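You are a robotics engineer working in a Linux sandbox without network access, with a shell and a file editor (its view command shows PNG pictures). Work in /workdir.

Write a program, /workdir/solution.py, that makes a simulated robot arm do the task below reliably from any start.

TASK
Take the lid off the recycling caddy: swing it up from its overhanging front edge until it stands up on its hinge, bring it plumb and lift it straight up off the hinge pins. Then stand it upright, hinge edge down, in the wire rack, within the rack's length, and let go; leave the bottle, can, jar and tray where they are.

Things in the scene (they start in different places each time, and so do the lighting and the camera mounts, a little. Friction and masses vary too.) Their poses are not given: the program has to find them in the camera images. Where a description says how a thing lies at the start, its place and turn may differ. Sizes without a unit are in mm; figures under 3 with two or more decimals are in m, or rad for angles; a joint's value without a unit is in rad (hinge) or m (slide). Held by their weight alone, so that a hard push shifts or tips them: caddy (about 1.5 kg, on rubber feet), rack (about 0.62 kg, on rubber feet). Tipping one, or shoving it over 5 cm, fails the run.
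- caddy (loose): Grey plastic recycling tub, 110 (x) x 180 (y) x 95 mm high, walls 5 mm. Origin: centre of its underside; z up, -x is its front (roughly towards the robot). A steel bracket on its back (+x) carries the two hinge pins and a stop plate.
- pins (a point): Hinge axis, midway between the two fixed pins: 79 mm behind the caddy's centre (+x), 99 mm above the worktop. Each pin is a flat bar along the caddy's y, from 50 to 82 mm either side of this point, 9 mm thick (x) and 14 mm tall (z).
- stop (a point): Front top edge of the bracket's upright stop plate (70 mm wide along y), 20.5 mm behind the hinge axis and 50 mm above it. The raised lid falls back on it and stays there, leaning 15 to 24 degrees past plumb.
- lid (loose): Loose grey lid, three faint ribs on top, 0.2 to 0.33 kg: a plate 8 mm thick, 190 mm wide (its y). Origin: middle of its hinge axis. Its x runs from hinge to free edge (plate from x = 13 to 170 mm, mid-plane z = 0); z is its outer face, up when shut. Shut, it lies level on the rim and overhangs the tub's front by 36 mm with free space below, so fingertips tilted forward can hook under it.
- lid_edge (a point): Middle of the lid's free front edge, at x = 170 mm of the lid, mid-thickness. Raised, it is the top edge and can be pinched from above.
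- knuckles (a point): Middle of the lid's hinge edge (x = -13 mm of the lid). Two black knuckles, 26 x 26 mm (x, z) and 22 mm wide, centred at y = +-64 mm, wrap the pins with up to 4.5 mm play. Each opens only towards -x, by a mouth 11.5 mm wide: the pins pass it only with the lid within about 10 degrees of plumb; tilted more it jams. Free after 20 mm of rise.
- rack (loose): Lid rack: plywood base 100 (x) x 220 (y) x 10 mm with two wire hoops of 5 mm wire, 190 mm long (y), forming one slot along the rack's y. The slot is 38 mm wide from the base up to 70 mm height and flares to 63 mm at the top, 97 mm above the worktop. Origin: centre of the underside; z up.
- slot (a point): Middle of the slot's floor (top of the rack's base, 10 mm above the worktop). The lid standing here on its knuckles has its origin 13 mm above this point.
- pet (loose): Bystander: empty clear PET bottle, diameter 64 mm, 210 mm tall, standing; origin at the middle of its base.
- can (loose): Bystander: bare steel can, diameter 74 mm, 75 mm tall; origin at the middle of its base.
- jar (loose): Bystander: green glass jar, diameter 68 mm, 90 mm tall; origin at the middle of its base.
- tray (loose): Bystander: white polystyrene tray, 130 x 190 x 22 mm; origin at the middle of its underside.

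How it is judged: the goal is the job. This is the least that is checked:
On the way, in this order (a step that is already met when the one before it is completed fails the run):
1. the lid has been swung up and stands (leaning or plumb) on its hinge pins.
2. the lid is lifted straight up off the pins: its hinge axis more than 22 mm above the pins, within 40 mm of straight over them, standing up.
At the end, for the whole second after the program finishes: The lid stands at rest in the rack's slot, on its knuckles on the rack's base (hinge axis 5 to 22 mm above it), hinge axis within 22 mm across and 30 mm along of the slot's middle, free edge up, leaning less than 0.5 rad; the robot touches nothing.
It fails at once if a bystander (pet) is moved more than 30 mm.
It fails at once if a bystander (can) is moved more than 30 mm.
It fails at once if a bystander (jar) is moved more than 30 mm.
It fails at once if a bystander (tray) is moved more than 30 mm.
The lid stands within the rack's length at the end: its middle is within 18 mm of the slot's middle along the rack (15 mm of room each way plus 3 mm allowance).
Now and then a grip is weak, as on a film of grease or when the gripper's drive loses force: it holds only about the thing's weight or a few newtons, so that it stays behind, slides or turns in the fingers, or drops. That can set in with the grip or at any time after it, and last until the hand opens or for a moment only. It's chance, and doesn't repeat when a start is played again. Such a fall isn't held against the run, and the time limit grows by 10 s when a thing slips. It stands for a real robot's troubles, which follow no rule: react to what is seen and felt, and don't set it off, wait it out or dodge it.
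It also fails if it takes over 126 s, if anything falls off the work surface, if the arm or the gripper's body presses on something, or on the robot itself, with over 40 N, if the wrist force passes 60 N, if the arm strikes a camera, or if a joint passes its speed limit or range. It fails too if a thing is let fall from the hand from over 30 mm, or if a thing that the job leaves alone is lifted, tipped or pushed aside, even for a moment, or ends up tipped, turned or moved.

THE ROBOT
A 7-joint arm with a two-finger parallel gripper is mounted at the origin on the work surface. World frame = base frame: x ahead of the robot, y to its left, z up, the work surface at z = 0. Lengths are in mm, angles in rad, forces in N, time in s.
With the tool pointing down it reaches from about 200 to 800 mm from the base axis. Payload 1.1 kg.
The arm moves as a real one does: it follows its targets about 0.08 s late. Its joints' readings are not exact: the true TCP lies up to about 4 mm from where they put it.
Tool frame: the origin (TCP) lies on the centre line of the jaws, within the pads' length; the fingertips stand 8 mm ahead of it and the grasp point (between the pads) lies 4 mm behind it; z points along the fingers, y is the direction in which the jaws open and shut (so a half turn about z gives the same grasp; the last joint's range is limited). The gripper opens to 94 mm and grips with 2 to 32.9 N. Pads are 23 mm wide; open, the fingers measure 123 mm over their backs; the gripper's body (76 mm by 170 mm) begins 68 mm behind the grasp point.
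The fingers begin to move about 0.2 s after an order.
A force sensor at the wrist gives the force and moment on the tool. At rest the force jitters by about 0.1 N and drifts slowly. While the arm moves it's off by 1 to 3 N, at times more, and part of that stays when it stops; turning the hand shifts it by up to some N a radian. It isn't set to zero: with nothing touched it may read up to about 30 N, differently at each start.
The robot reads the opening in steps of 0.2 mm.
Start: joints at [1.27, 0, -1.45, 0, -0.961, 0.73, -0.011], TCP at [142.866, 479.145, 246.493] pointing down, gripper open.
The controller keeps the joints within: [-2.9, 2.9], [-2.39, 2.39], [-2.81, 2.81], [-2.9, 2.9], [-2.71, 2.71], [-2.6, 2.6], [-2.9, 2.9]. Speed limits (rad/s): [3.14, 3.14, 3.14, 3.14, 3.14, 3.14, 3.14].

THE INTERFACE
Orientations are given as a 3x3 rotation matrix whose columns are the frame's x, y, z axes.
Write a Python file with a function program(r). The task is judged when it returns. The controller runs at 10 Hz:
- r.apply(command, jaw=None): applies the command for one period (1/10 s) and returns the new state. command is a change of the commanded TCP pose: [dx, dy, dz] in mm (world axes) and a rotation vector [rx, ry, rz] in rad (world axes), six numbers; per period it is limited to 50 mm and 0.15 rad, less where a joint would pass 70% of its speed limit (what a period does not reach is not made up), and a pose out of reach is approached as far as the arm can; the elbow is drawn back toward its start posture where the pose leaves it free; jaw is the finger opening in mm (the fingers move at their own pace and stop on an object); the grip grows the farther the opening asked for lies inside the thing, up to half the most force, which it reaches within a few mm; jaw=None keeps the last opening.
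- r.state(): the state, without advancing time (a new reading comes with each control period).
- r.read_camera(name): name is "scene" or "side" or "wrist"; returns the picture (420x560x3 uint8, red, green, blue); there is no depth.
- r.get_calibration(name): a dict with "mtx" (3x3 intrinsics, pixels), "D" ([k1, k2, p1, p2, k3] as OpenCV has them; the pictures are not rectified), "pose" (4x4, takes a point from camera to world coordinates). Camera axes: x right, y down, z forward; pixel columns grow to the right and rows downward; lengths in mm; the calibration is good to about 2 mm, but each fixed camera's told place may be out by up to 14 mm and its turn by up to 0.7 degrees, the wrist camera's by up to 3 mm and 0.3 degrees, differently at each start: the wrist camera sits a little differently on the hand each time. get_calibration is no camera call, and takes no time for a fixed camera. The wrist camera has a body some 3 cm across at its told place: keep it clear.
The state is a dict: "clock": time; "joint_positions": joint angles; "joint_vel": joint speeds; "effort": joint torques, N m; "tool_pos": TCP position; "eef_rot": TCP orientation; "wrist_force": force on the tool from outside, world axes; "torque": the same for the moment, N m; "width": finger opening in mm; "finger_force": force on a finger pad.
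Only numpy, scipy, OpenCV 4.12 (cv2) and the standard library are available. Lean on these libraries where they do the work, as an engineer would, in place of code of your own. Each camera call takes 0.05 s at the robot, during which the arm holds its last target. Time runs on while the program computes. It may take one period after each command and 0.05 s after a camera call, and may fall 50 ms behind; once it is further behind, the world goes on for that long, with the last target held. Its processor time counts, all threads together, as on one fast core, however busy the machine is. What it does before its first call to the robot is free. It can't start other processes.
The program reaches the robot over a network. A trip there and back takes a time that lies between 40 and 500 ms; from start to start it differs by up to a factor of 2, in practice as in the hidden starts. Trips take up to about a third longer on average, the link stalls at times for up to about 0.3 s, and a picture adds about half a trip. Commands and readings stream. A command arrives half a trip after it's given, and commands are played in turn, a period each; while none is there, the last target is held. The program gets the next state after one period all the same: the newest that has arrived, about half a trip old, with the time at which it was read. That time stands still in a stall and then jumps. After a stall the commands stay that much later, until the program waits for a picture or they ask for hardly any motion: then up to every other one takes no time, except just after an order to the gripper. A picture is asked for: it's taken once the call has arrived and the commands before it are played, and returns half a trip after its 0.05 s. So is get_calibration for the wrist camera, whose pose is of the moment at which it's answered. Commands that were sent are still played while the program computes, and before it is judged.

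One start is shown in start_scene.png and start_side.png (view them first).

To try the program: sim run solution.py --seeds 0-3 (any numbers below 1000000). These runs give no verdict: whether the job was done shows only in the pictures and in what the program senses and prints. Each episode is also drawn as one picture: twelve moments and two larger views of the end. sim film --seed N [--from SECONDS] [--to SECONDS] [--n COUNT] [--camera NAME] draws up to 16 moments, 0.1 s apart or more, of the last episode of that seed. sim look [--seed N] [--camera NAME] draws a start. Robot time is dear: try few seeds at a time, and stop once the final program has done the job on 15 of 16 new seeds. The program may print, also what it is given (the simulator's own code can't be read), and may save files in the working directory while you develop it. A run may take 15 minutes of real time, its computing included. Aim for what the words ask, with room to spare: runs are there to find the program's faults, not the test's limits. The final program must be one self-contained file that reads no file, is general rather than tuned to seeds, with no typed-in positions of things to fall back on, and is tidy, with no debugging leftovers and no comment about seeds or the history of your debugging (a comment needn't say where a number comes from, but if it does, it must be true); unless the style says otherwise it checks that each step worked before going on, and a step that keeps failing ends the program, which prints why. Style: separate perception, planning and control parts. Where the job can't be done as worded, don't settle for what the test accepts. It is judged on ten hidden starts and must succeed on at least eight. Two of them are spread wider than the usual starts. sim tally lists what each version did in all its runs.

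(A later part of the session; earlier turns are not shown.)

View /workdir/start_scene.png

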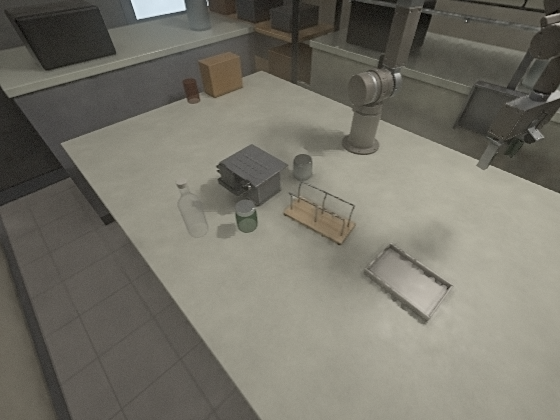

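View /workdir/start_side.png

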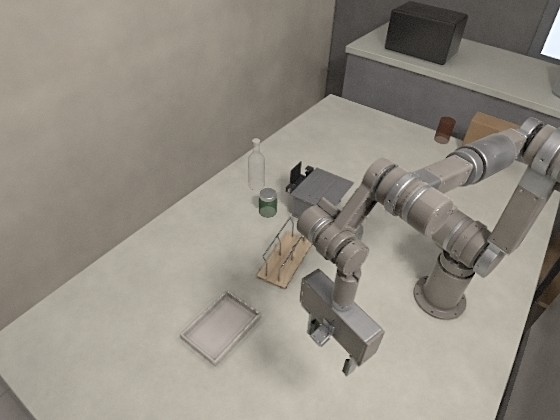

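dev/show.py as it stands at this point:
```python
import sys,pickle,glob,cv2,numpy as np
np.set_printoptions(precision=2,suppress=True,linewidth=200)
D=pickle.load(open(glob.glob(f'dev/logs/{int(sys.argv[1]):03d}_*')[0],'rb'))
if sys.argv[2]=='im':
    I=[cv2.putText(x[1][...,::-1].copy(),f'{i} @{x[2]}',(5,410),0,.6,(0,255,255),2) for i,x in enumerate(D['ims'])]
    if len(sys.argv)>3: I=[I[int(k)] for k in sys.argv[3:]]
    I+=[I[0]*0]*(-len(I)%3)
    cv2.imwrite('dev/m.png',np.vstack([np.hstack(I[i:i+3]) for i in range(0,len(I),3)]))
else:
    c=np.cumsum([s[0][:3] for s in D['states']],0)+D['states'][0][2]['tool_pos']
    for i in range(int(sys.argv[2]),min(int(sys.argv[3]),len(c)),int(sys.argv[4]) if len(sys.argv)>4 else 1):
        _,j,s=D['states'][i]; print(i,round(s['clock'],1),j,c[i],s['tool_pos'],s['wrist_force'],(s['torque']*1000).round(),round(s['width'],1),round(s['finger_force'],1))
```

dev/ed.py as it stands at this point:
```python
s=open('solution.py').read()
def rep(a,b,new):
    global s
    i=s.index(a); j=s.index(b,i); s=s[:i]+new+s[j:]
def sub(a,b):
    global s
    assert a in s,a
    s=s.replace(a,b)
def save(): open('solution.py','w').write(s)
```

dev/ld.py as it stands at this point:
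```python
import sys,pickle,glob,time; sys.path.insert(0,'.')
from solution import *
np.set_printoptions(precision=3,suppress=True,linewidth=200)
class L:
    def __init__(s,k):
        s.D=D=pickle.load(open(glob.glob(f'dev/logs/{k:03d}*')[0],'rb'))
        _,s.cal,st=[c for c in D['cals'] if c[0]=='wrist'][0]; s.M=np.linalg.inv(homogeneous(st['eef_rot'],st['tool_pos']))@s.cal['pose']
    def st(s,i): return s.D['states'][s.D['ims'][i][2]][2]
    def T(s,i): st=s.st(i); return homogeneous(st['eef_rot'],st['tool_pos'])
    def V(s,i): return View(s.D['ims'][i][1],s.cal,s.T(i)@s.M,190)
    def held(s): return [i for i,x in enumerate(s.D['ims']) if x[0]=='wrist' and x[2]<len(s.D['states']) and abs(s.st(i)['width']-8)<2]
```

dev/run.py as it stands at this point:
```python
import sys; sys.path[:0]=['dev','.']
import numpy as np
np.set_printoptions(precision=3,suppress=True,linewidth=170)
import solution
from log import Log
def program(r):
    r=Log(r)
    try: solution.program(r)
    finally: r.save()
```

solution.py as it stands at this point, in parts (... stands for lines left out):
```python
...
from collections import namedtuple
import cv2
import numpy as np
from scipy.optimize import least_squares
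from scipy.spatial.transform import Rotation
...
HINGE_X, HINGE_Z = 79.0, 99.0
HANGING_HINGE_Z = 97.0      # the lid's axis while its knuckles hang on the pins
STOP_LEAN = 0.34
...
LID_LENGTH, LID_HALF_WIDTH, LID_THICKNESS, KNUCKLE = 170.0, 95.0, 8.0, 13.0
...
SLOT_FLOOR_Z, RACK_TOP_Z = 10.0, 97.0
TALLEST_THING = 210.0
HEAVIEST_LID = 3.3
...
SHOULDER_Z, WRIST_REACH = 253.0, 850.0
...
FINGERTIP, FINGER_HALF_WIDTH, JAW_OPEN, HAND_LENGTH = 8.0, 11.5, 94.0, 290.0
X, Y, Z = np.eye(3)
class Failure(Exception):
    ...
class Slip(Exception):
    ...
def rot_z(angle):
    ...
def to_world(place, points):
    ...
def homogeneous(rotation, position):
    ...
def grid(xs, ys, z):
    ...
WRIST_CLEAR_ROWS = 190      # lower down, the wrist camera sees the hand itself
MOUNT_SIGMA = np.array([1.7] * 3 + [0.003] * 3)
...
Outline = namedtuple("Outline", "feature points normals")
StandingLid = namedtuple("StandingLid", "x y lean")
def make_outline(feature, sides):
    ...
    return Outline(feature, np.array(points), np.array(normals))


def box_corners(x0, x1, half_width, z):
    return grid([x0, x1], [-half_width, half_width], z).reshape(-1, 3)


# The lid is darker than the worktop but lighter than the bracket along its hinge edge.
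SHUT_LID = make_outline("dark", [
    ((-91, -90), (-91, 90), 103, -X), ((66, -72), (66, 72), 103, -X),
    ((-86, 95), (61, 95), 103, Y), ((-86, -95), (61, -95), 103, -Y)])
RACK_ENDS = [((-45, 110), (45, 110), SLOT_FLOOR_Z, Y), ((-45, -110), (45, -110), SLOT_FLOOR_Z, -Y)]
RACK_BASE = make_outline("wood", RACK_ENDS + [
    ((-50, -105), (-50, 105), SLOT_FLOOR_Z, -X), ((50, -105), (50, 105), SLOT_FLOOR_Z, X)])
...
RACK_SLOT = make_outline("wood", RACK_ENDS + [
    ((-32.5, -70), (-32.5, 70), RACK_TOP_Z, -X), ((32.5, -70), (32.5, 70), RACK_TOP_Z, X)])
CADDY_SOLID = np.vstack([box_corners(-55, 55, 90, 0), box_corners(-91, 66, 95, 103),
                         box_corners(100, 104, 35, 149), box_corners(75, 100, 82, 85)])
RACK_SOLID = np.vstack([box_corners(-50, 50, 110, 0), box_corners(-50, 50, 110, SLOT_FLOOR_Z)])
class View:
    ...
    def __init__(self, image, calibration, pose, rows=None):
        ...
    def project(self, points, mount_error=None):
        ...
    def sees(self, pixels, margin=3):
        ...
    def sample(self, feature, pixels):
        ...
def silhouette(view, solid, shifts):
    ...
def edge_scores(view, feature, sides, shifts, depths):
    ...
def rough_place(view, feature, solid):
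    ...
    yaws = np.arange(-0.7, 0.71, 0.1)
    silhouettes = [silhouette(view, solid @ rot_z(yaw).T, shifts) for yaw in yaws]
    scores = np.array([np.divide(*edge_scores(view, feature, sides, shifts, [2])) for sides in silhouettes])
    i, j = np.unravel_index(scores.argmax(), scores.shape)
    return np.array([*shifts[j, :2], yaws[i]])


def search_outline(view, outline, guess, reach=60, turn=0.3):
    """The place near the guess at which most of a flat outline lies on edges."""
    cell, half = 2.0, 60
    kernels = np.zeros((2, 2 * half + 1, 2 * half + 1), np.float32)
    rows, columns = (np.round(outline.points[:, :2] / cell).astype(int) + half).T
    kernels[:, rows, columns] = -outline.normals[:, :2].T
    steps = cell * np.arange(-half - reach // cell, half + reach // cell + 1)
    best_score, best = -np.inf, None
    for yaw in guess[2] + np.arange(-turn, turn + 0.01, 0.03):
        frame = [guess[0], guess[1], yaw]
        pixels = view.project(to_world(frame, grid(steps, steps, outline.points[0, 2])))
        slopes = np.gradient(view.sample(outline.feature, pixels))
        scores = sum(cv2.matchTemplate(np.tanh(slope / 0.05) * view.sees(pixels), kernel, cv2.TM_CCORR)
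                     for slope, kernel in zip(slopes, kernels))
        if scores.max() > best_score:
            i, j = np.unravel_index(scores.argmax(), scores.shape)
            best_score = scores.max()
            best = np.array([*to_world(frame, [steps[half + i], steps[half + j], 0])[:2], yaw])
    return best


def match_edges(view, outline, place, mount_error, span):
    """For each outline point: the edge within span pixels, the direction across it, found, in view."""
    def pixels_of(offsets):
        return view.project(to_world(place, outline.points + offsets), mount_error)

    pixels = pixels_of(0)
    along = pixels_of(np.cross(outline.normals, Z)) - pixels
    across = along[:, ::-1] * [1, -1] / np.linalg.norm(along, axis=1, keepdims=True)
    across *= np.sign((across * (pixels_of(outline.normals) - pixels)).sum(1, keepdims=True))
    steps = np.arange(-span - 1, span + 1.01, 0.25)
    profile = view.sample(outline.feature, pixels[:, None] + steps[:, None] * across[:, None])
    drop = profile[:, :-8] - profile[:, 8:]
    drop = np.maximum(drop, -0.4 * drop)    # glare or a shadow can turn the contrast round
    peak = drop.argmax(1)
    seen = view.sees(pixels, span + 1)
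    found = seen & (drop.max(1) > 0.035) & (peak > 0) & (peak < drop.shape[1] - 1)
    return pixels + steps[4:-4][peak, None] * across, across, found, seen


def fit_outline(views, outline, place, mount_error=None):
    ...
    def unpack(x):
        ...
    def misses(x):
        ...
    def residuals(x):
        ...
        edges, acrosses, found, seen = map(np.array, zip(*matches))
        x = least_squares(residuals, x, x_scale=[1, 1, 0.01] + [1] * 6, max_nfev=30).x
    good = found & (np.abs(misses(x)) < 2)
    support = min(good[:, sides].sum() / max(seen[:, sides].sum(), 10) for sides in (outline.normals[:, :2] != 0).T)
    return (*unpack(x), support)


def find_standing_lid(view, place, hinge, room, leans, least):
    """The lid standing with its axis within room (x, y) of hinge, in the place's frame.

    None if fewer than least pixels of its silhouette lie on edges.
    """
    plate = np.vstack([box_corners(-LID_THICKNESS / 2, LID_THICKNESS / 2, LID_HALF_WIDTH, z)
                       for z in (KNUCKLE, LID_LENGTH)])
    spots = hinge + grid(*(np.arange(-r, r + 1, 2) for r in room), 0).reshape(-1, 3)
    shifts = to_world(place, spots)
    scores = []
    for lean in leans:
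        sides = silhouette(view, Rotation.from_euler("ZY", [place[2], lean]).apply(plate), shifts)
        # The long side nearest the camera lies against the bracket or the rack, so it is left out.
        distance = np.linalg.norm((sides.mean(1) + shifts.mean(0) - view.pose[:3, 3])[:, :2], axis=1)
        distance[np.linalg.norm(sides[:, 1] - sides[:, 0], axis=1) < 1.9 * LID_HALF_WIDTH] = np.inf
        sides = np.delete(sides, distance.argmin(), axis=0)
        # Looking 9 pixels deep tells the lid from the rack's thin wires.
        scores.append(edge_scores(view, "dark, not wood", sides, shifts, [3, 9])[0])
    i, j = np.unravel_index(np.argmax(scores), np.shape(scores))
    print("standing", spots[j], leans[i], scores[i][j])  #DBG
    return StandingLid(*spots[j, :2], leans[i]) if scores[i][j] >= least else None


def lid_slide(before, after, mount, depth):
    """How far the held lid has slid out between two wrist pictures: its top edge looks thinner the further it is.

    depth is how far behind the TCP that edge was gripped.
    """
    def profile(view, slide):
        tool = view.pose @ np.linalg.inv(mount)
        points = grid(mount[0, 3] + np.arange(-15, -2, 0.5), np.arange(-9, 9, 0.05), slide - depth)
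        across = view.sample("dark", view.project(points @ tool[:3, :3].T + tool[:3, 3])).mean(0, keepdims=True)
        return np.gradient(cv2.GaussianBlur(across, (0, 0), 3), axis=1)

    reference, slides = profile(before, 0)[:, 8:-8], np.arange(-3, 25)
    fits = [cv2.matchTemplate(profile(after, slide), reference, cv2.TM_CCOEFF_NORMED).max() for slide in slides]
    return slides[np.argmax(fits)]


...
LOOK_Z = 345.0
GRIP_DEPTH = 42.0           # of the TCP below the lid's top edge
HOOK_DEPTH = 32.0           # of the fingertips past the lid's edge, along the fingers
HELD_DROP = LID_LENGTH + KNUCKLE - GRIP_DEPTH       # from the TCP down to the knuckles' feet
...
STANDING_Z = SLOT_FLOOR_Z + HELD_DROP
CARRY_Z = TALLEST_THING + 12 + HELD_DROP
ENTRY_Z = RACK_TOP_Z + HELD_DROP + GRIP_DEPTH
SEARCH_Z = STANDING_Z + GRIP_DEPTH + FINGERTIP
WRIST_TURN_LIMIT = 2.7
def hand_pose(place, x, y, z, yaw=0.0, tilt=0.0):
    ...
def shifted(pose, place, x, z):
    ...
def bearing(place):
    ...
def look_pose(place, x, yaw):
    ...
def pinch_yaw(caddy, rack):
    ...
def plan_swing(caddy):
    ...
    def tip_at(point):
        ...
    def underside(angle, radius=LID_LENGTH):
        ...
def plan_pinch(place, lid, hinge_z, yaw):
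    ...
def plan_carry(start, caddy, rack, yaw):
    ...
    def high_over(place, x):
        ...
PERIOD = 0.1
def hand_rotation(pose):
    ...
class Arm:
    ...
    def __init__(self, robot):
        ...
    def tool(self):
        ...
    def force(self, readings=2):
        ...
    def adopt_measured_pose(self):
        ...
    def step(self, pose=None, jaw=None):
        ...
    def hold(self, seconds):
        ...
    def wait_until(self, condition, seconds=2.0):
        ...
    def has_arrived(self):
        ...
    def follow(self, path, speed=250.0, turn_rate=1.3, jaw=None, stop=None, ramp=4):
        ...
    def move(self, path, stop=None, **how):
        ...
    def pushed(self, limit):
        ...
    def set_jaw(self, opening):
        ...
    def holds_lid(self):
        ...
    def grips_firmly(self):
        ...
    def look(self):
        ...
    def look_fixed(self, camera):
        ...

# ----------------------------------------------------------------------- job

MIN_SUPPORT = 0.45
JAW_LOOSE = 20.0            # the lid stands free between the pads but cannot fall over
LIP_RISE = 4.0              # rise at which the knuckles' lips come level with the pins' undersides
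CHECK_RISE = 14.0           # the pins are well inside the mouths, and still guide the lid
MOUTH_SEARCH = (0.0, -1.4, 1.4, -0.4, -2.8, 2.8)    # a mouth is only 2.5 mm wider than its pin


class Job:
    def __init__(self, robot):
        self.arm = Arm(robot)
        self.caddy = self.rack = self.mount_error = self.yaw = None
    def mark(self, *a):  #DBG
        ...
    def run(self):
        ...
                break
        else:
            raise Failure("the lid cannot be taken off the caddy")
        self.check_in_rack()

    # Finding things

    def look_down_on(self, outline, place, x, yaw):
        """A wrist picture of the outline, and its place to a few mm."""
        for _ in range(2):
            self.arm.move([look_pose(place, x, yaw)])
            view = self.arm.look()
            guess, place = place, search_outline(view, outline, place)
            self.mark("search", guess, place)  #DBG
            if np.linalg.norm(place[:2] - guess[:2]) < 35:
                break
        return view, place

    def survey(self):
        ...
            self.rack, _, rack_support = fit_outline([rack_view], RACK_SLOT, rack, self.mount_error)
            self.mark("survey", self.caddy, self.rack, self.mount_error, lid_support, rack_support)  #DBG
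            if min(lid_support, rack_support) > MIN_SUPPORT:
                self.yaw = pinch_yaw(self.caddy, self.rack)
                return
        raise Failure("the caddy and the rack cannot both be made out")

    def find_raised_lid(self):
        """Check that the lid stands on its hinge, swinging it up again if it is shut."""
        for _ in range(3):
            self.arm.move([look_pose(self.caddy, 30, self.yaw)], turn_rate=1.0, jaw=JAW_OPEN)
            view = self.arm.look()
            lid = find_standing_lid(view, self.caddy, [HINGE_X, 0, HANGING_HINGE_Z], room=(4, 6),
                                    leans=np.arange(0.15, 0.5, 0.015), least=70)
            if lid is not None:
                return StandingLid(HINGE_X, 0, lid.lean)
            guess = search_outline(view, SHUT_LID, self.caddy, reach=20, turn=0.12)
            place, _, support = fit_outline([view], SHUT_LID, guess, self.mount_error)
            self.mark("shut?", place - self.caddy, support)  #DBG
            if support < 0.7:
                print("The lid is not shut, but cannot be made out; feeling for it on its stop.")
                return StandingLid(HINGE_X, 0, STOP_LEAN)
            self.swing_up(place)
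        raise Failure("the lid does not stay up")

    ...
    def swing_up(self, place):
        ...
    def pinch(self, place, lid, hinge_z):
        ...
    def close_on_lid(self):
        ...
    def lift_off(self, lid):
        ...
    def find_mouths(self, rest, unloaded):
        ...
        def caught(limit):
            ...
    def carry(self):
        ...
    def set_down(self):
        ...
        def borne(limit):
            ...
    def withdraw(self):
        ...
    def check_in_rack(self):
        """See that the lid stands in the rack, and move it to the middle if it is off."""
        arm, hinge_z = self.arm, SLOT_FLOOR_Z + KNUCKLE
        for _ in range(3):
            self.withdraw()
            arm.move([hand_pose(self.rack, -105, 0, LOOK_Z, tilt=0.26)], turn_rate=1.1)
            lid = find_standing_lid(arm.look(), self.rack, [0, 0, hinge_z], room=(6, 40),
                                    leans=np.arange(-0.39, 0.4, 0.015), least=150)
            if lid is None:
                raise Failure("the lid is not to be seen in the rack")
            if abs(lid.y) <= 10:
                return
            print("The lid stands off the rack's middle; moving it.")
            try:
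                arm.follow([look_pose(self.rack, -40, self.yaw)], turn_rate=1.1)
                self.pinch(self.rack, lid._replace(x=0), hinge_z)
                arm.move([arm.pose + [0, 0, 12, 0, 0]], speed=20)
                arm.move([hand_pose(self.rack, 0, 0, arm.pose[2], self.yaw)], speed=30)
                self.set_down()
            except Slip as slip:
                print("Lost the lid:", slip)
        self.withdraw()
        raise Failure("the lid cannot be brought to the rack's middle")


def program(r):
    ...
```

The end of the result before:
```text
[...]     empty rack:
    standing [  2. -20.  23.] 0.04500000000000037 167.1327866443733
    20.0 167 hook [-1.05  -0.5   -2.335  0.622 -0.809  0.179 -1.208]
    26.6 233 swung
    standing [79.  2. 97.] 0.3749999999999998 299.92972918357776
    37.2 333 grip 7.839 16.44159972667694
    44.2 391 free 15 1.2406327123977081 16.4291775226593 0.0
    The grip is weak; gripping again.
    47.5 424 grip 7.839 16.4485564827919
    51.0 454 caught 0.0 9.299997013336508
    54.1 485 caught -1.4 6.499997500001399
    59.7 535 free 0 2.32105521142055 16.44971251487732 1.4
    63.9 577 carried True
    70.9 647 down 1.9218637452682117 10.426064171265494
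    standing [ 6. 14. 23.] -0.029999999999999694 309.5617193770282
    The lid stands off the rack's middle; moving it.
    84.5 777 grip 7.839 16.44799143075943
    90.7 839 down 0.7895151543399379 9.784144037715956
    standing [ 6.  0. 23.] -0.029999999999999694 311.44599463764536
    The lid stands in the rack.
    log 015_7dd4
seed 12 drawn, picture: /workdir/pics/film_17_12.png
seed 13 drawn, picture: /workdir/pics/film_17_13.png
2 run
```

```bash
cd /workdir; python3 dev/show.py 14 im 0 2 3 4 6 7
```

View /workdir/dev/m.png

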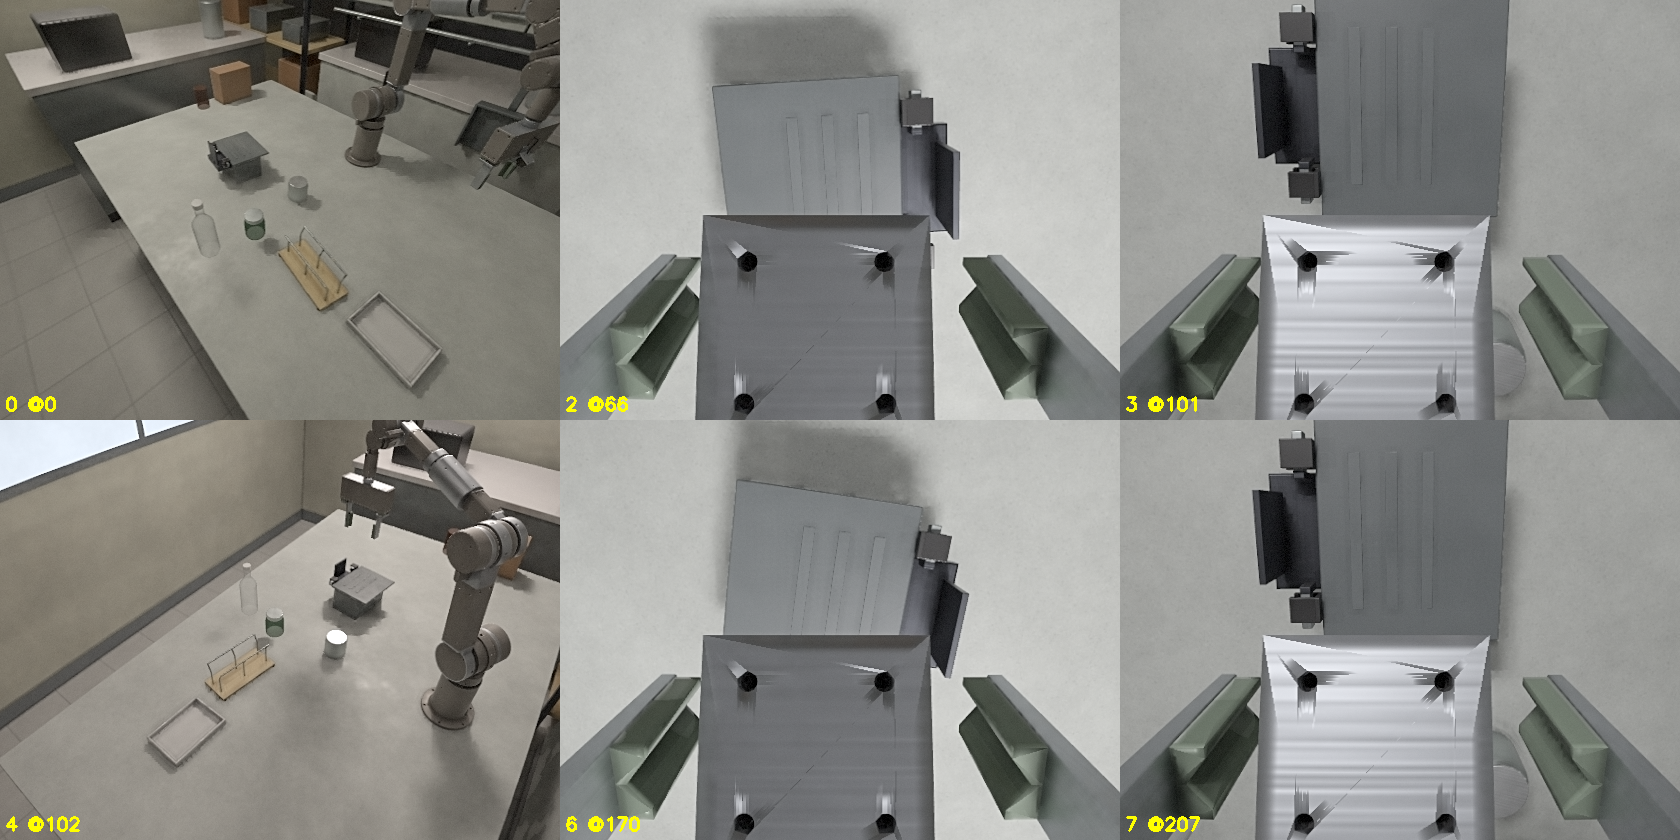

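```bash
cd /workdir; python3 - <<'E'
import sys; sys.path.insert(0,'dev')
from ed import *
rep("def search_outline","def match_edges",'''def search_outline(views, outline, guess, reach=60, turn=0.3):
    """The place near the guess at which most of the outline lies on edges, in all the views together."""
    cell, half = 2.0, 60
    steps = cell * np.arange(-half - reach // cell, half + reach // cell + 1)
    kernels = {z: np.zeros((2, 2 * half + 1, 2 * half + 1), np.float32) for z in outline.points[:, 2]}
    for (x, y, z), normal in zip(outline.points, outline.normals):
        kernels[z][:, half + round(x / cell), half + round(y / cell)] = -normal[:2]

    def scores_in(view, frame, z):
        pixels = view.project(to_world(frame, grid(steps, steps, z)))
        slopes = np.tanh(np.array(np.gradient(view.sample(outline.feature, pixels))) / 0.05) * view.sees(pixels)
        # An edge of the wrong contrast still counts a little.
        return sum(0.4 * cv2.matchTemplate(slope, kernel, cv2.TM_CCORR)
                   + 0.6 * cv2.matchTemplate(np.abs(slope), np.abs(kernel), cv2.TM_CCORR)
                   for slope, kernel in zip(slopes, kernels[z]))

    frames = [np.add(guess, [0, 0, yaw]) for yaw in np.arange(-turn, turn + 0.01, 0.03)]
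    scores = np.array([sum(scores_in(view, frame, z) for view in views for z in kernels) for frame in frames])
    k, i, j = np.unravel_index(scores.argmax(), scores.shape)
    return np.array([*to_world(frames[k], [steps[half + i], steps[half + j], 0])[:2], frames[k][2]])


''')
sub("((-86, 95), (61, 95), 103, Y), ((-86, -95), (61, -95), 103, -Y)])","""((-86, 95), (61, 95), 103, Y), ((-86, -95), (61, -95), 103, -Y),
    ((68, 75), (90, 75), 112, Y), ((68, -75), (90, -75), 112, -Y),
    ((92, 55), (92, 73), 112, X), ((92, -55), (92, -73), 112, X),
    ((66, 80), (66, 93), 103, X), ((66, -80), (66, -93), 103, X)])""")
sub("# The lid is darker than the worktop but lighter than the bracket along its hinge edge.","# The lid and its knuckles are darker than the worktop; the bracket along its hinge edge is darker still.")
rep("    def look_down_on","    def find_raised_lid",'''    def look_down_on(self, outline, place, x, yaws):
        """Wrist pictures from straight above the outline, one for each yaw of the hand, and its place to a few mm."""
        for _ in range(2):
            views = []
            for yaw in yaws:
                self.arm.move([look_pose(place, x, yaw)])
                views.append(self.arm.look())
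            guess, place = place, search_outline(views, outline, place)
            self.mark("search", guess, place)  #DBG
            if np.linalg.norm(place[:2] - guess[:2]) < 35:
                break
            yaws = yaws[::-1]
        return views, place

    def survey(self):
        """Find the rack and the caddy. Two opposite views of the lid also give the camera's mount error."""
        for camera in ("scene", "side"):
            fixed = self.arm.look_fixed(camera)
            rack, caddy = rough_place(fixed, "wood", RACK_SOLID), rough_place(fixed, "dark", CADDY_SOLID)
            self.arm.follow([np.r_[self.arm.pose[:2], LOOK_Z, self.arm.pose[3:]]])
            rack_views, rack = self.look_down_on(RACK_BASE, rack, self.arm.mount[0, 3], [0])
            lid_views, caddy = self.look_down_on(SHUT_LID, caddy, 0, [np.pi / 2, -np.pi / 2])
            self.caddy, self.mount_error, lid_support = fit_outline(lid_views, SHUT_LID, caddy)
            self.rack, _, rack_support = fit_outline(rack_views, RACK_SLOT, rack, self.mount_error)
            self.mark("survey", self.caddy, self.rack, self.mount_error, lid_support, rack_support)  #DBG
            if min(lid_support, rack_support) > MIN_SUPPORT:
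                self.yaw = pinch_yaw(self.caddy, self.rack)
                return
        raise Failure("the caddy and the rack cannot both be made out")

''')
sub("search_outline(view, SHUT_LID","search_outline([view], SHUT_LID")
save()
E
cat > dev/t5.py <<'E'
import sys; sys.path.insert(0,'dev')
from ld import *
old={2:[575.513,-171.434,.198],3:[531.808,127.516,-.215],4:[587.36,209.961,-.183],5:[538.411,119.725,-.182],6:[550.995,-144.4,.034],7:[444.729,-285.114,-.099],8:[498.18,269.797,.124],9:[473.154,-199.084,.117],10:[553.88,-243.572,-.119],11:[530.024,291.125,-.054],12:[424.736,284.695,-.209],13:[484.603,142.189,-.153],14:[481,-272,-.15],15:[502.203,-274.868,-.108]}
for k in old:
    l=L(k); c=l.D['cals'][[c[0] for c in l.D['cals']].index('scene')][1]; f=View(l.D['ims'][0][1],c,c['pose']); g=rough_place(f,'dark',CADDY_SOLID); gr=rough_place(f,'wood',RACK_SOLID)
    t=time.process_time(); V=[l.V(2),l.V(3)]; p=search_outline(V,SHUT_LID,g); t=time.process_time()-t
    q,e,s=fit_outline(V,SHUT_LID,p); r0=search_outline([l.V(1)],RACK_BASE,gr); r,_,sr=fit_outline([l.V(1)],RACK_SLOT,r0,e)
    print(k,round(t,2),g-q,p-q,(rot_z(q[2]).T@(q-old[k])),e[:3],round(s,2),'rack',r0-r,round(sr,2),'shut',[fit_outline([l.V(i)],SHUT_LID,search_outline([l.V(i)],SHUT_LID,q,20,.12),e)[2].round(2).item() for i in (2,3,4) if l.D['ims'][i][0]=='wrist'])
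E
python3 dev/t5.py; python3 - <<'E'
import sys; sys.path.insert(0,'dev')
from ld import *
I=[L(15).D['ims'][4][1],L(15).D['ims'][-2][1]]+[L(k).D['ims'][-1][1] for k in (4,7,8,10,11,12,13)]
I=[i[:230,:,::-1] for i in I]
cv2.imwrite('dev/m.png',np.vstack([np.hstack(I[i:i+3]) for i in (0,3,6)]))
E
```

View /workdir/dev/m.png

```text
2 1.56 [17.351 18.394  0.002] [0.531 0.7   0.002] [0.141 0.012 0.   ] [ 0.953 -0.186 -1.818] 0.94 rack [1.865 2.105 0.011] 0.9 shut [0.9, 0.98, 0.45]
3 1.13 [-4.897 -3.489  0.114] [-0.121 -0.458 -0.006] [ 0.093 -0.008  0.001] [-0.078 -0.513 -1.752] 0.9 rack [-1.973 -0.432 -0.005] 0.82 shut [1.0, 0.79, 0.36]
4 1.11 [ 8.599 12.038 -0.017] [-0.062 -0.491 -0.017] [0.04  0.009 0.   ] [-0.907 -0.219 -2.34 ] 0.94 rack [-2.2   -0.976  0.001] 0.82 shut [0.9, 0.98, 0.44]
5 1.1 [-17.531   0.331  -0.018] [ 0.548 -0.743  0.012] [ 0.128 -0.034 -0.   ] [-0.094  1.819 -5.103] 0.91 rack [ 0.647 -0.278  0.012] 0.87 shut [0.81, 1.0, 0.41]
6 1.08 [ 9.745 12.21   0.163] [-0.013  0.013 -0.017] [0.267 0.18  0.003] [-0.505  0.781 -0.293] 0.95 rack [-0.537  0.626 -0.006] 0.87 shut [0.92, 0.97, 0.45]
7 1.1 [  8.185 -12.896   0.098] [-0.546 -1.771 -0.022] [0.084 0.019 0.001] [-1.118  2.698 -2.519] 0.97 rack [ 2.678 -2.906 -0.   ] 0.84 shut [0.95, 0.98, 0.45]
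8 1.09 [17.667 13.139  0.076] [ 0.873  1.223 -0.014] [0.16  0.045 0.   ] [ 0.149  0.69  -1.38 ] 0.85 rack [ 1.096 -0.363 -0.007] 0.85 shut [0.88, 0.81, 0.4]
9 1.17 [ 7.722 21.022  0.081] [ 0.198 -1.942 -0.009] [0.13  0.046 0.002] [-1.542  1.344 -0.442] 0.92 rack [ 3.176 -0.875 -0.013] 0.71 shut [0.86, 0.98, 0.41]
10 1.16 [-14.932  19.565   0.019] [ 0.583 -0.617 -0.011] [0.05  0.013 0.   ] [-0.119  0.149 -0.449] 0.97 rack [1.003 0.29  0.018] 0.9 shut [1.0, 0.95, 0.43]
11 1.32 [5.844 2.916 0.054] [-0.385 -0.717 -0.006] [ 0.134 -0.033 -0.   ] [-0.751  0.128 -0.953] 0.94 rack [-0.959 -0.585  0.006] 0.9 shut [0.92, 0.96, 0.43]
12 1.16 [-8.822 -6.682  0.009] [-0.244  3.634 -0.021] [ 0.087  0.005 -0.   ] [-1.682 -0.645 -3.301] 1.0 rack [-1.218 -3.126 -0.004] 0.9 shut [1.0, 1.0, 0.44]
13 1.61 [ 9.245 14.882  0.053] [ 0.962 -2.188  0.023] [ 0.162 -0.047 -0.   ] [ 1.548  0.121 -3.347] 0.96 rack [0.197 2.906 0.011] 0.89 shut [1.0, 0.91, 0.43]
14 1.1 [12.29  17.155 -0.057] [0.155 2.707 0.003] [ -9.716 -18.733   0.007] [0.418 1.136 0.247] 0.79 rack [3.275 0.406 0.002] 0.84 shut [0.67, 0.8]
15 1.15 [-1.31  12.82   0.007] [ 0.841 -1.581 -0.023] [0.101 0.06  0.001] [-1.923  0.992 -0.083] 0.95 rack [ 1.4   -4.224 -0.01 ] 0.87 shut [0.9, 0.98, 0.0]
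```

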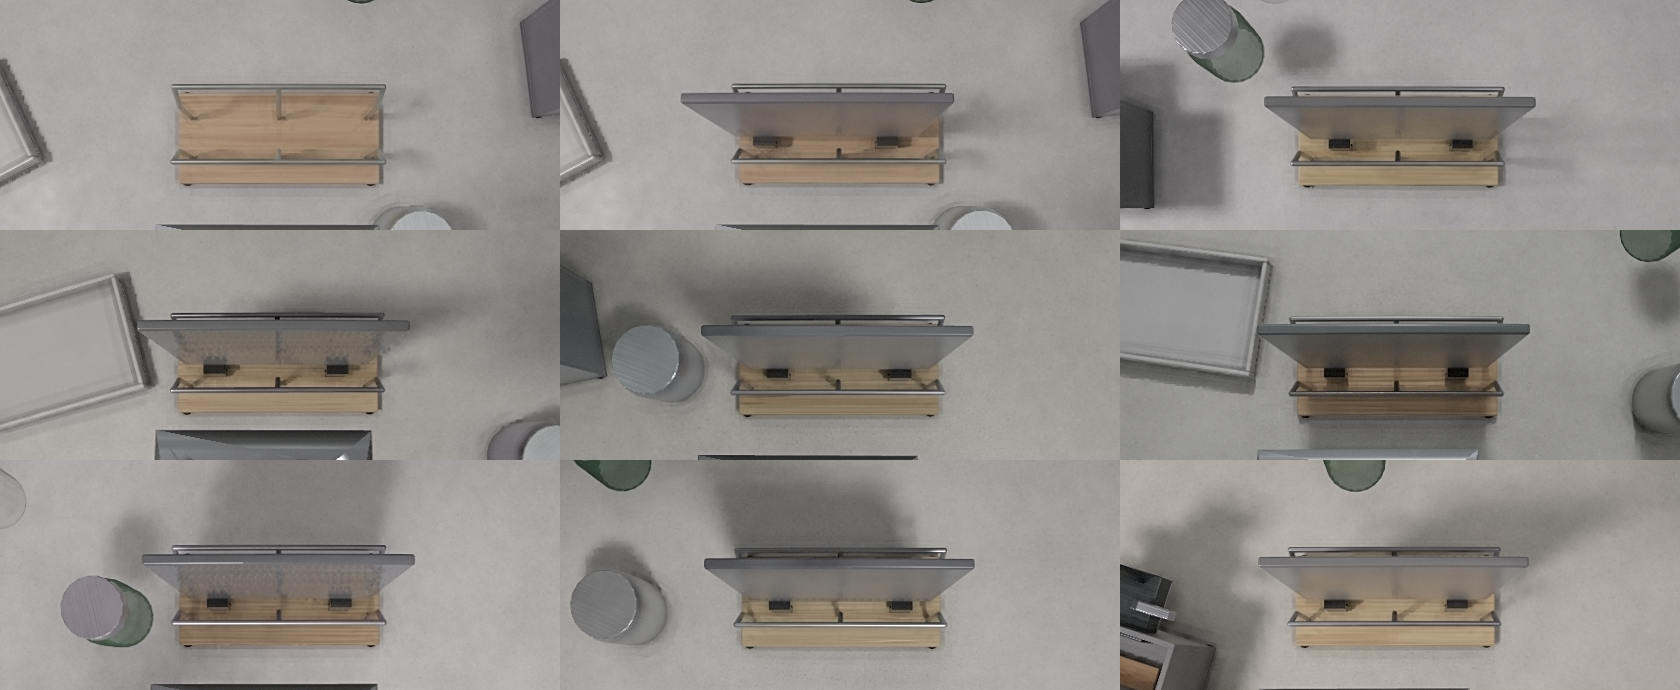

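```bash
cd /workdir; python3 - <<'E'
import sys; sys.path.insert(0,'dev')
from ed import *
rep('    print("standing"',"def lid_slide",'''    # A lid that is really there also hides the wood behind its upper half.
    face = Rotation.from_euler("ZY", [place[2], leans[i]]).apply(
        [[0, y, z] for y in range(-50, 51, 10) for z in range(110, 160, 5)])
    wood = np.median(view.sample("wood", view.project(face + shifts[j])[None]))
    hides_wood = wood < np.median(view.features["wood"][:view.size[1]]) + 0.2
    print("standing", spots[j], round(leans[i], 2), round(scores[i][j]), wood - np.median(view.features["wood"][:view.size[1]]))  #DBG
    return StandingLid(*spots[j, :2], leans[i]) if scores[i][j] > 70 and hides_wood else None


''')
sub(", leans, least):",", leans):"); sub(", least=70",""); sub(", least=150","")
sub('''in the place's frame.

    None if fewer than least pixels of its silhouette lie on edges.
    """''','''in the place's frame, or None."""''')
sub("MOUTH_SEARCH = (0.0, -1.4, 1.4, -0.4, -2.8, 2.8)    # a mouth is only 2.5 mm wider than its pin","# Shifts to try along the caddy's x: a mouth is only 2.5 mm wider than its pin.\nMOUTH_SEARCH = (-0.2, -1.6, 1.2, -0.2, -3.0, 2.6)")
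save()
from ld import *
for k,rack,ii in ((15,[496.426,105.121,-0.221],(4,1,-2)),(4,[534.024,-159.448,-0.199],(7,)),(10,[407.807,291.431,0.142],(7,)),(13,[605.185,-150.917,0.149],(7,)),(9,[607.118,71.35,.183],(7,))):
    l=L(k)
    for i in ii: print(k,i,find_standing_lid(l.V(i),rack,[0,0,23],(6,40),np.arange(-.39,.4,.015)) is not None)
E
sim run dev/run.py --seeds 12-12;  sim run dev/run.py --seeds 19-21 | grep -v search
```

```text
standing [  2. -14.  23.] 0.05 167 0.31721312
15 4 False
standing [  6. -22.  23.] -0.19 163 0.33704826
15 1 False
standing [ 6. 14. 23.] -0.03 310 0.10793936
15 -2 True
standing [ 4. -4. 23.] -0.03 337 0.13672954
4 7 True
standing [ 4.  2. 23.] -0.03 330 0.09530814
10 7 True
standing [ 0.  4. 23.] 0.05 194 -0.01641339
13 7 True
standing [ 2.  0. 23.] 0.03 236 0.051233575
9 7 True
seed 12: ran (59.06 s, 0.59 s of it while the program computed)
  peaks (forces smoothed over 0.04 s; joint_speed as a share of its limit): {'wrist_N': 9.17, 'joint_speed': 0.65}
  printed:
    5.0 35 search [603.  277.   -0.2] [605.927 270.41   -0.17 ]
    13.0 102 search [ 481.  -272.    -0.2] [ 468.865 -286.448   -0.14 ]
    13.0 102 survey [ 469.115 -288.501   -0.142] [603.342 269.86   -0.172] [ 0.587  0.622  0.069 -0.001 -0.    -0.   ] 0.8793103448275862 0.8064516129032258
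    17.2 141 hook [-1.154 -0.557 -2.368  0.63  -0.86   0.187 -1.256]
    23.7 206 swung
    standing [75.  2. 97.] 0.37 302 -0.03926021
    34.2 305 grip 7.839 16.44923061132431
    39.4 344 free 1 2.032604472553805 16.449135839939117 -0.2
    44.6 396 carried True
    51.0 460 down 0.40145091005189215 9.908939642043414
    standing [ 6.  2. 23.] -0.03 305 0.1882936
    The lid stands in the rack.
    log 016_7dd4
seed 12 drawn, picture: /workdir/pics/film_18_12.png
1 run
seed 19: ran (55.15 s, 0.54 s of it while the program computed)
  peaks (forces smoothed over 0.04 s; joint_speed as a share of its limit): {'wrist_N': 8.07, 'joint_speed': 0.54}
  printed:
    11.3 92 survey [ 585.326 -175.373   -0.199] [503.124 297.3     0.01 ] [ 0.784  1.061 -1.952 -0.002  0.001  0.   ] 0.987012987012987 0.8870967741935484
    15.4 129 hook [-0.455 -0.521 -2.334  0.233 -0.733 -0.02  -0.382]
    21.7 192 swung
    standing [75.  0. 97.] 0.36 279 -0.040898338
    31.9 290 grip 7.839 16.428406834602356
    36.8 329 free -1 2.76499734304646 16.430978178977966 -0.2
    41.3 374 carried True
    47.6 437 down 0.42144904256090854 9.998107615793703
    standing [ 2.  2. 23.] -0.01 308 0.123848215
    The lid stands in the rack.
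    log 017_7dd4
seed 20: ran (58.37 s, 0.55 s of it while the program computed)
  peaks (forces smoothed over 0.04 s; joint_speed as a share of its limit): {'wrist_N': 9.7, 'joint_speed': 0.64}
  printed:
    12.5 96 survey [ 563.243 -170.794    0.011] [427.009 244.478   0.21 ] [-0.056  0.336 -0.979 -0.001 -0.    -0.   ] 0.9913793103448276 0.8387096774193549
    16.6 134 hook [-0.74  -0.507 -2.336  0.556 -0.779  0.111 -1.013]
    23.1 199 swung
    standing [75.  0. 97.] 0.39 223 -0.058661062
    34.0 302 grip 7.839 16.3986074924469
    39.2 341 free 1 2.0050775336313476 16.42453819513321 -0.2
    43.7 386 carried True
    50.1 450 down 0.21389779246069907 9.995359402360295
    standing [ 0.  2. 23.] 0.0 240 0.059951663
    The lid stands in the rack.
    log 019_7dd4
seed 21: ran (58.51 s, 0.59 s of it while the program computed)
  peaks (forces smoothed over 0.04 s; joint_speed as a share of its limit): {'wrist_N': 9.57, 'joint_speed': 0.5}
  printed:
    13.2 103 survey [547.101 165.829  -0.182] [ 454.336 -131.454   -0.174] [-0.923  1.182  0.43  -0.001 -0.001 -0.   ] 0.9310344827586207 0.8387096774193549
    17.4 141 hook [ 0.856 -0.395 -2.278 -0.661 -0.83   0.175  1.33 ]
    23.9 206 swung
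    standing [75.  0. 97.] 0.37 298 -0.006349899
    34.8 309 grip 7.839 16.432905793190002
    40.0 348 free 0 2.283892104249866 16.4421746134758 -0.2
    44.0 388 carried True
    50.3 451 down 0.49618940487641794 10.360072142547464
    standing [ 6. -4. 23.] -0.03 333 0.1323601
    The lid stands in the rack.
    log 018_7dd4
seed 19 drawn, picture: /workdir/pics/film_21_19.png
seed 20 drawn, picture: /workdir/pics/film_21_20.png
seed 21 drawn, picture: /workdir/pics/film_21_21.png
3 run
```

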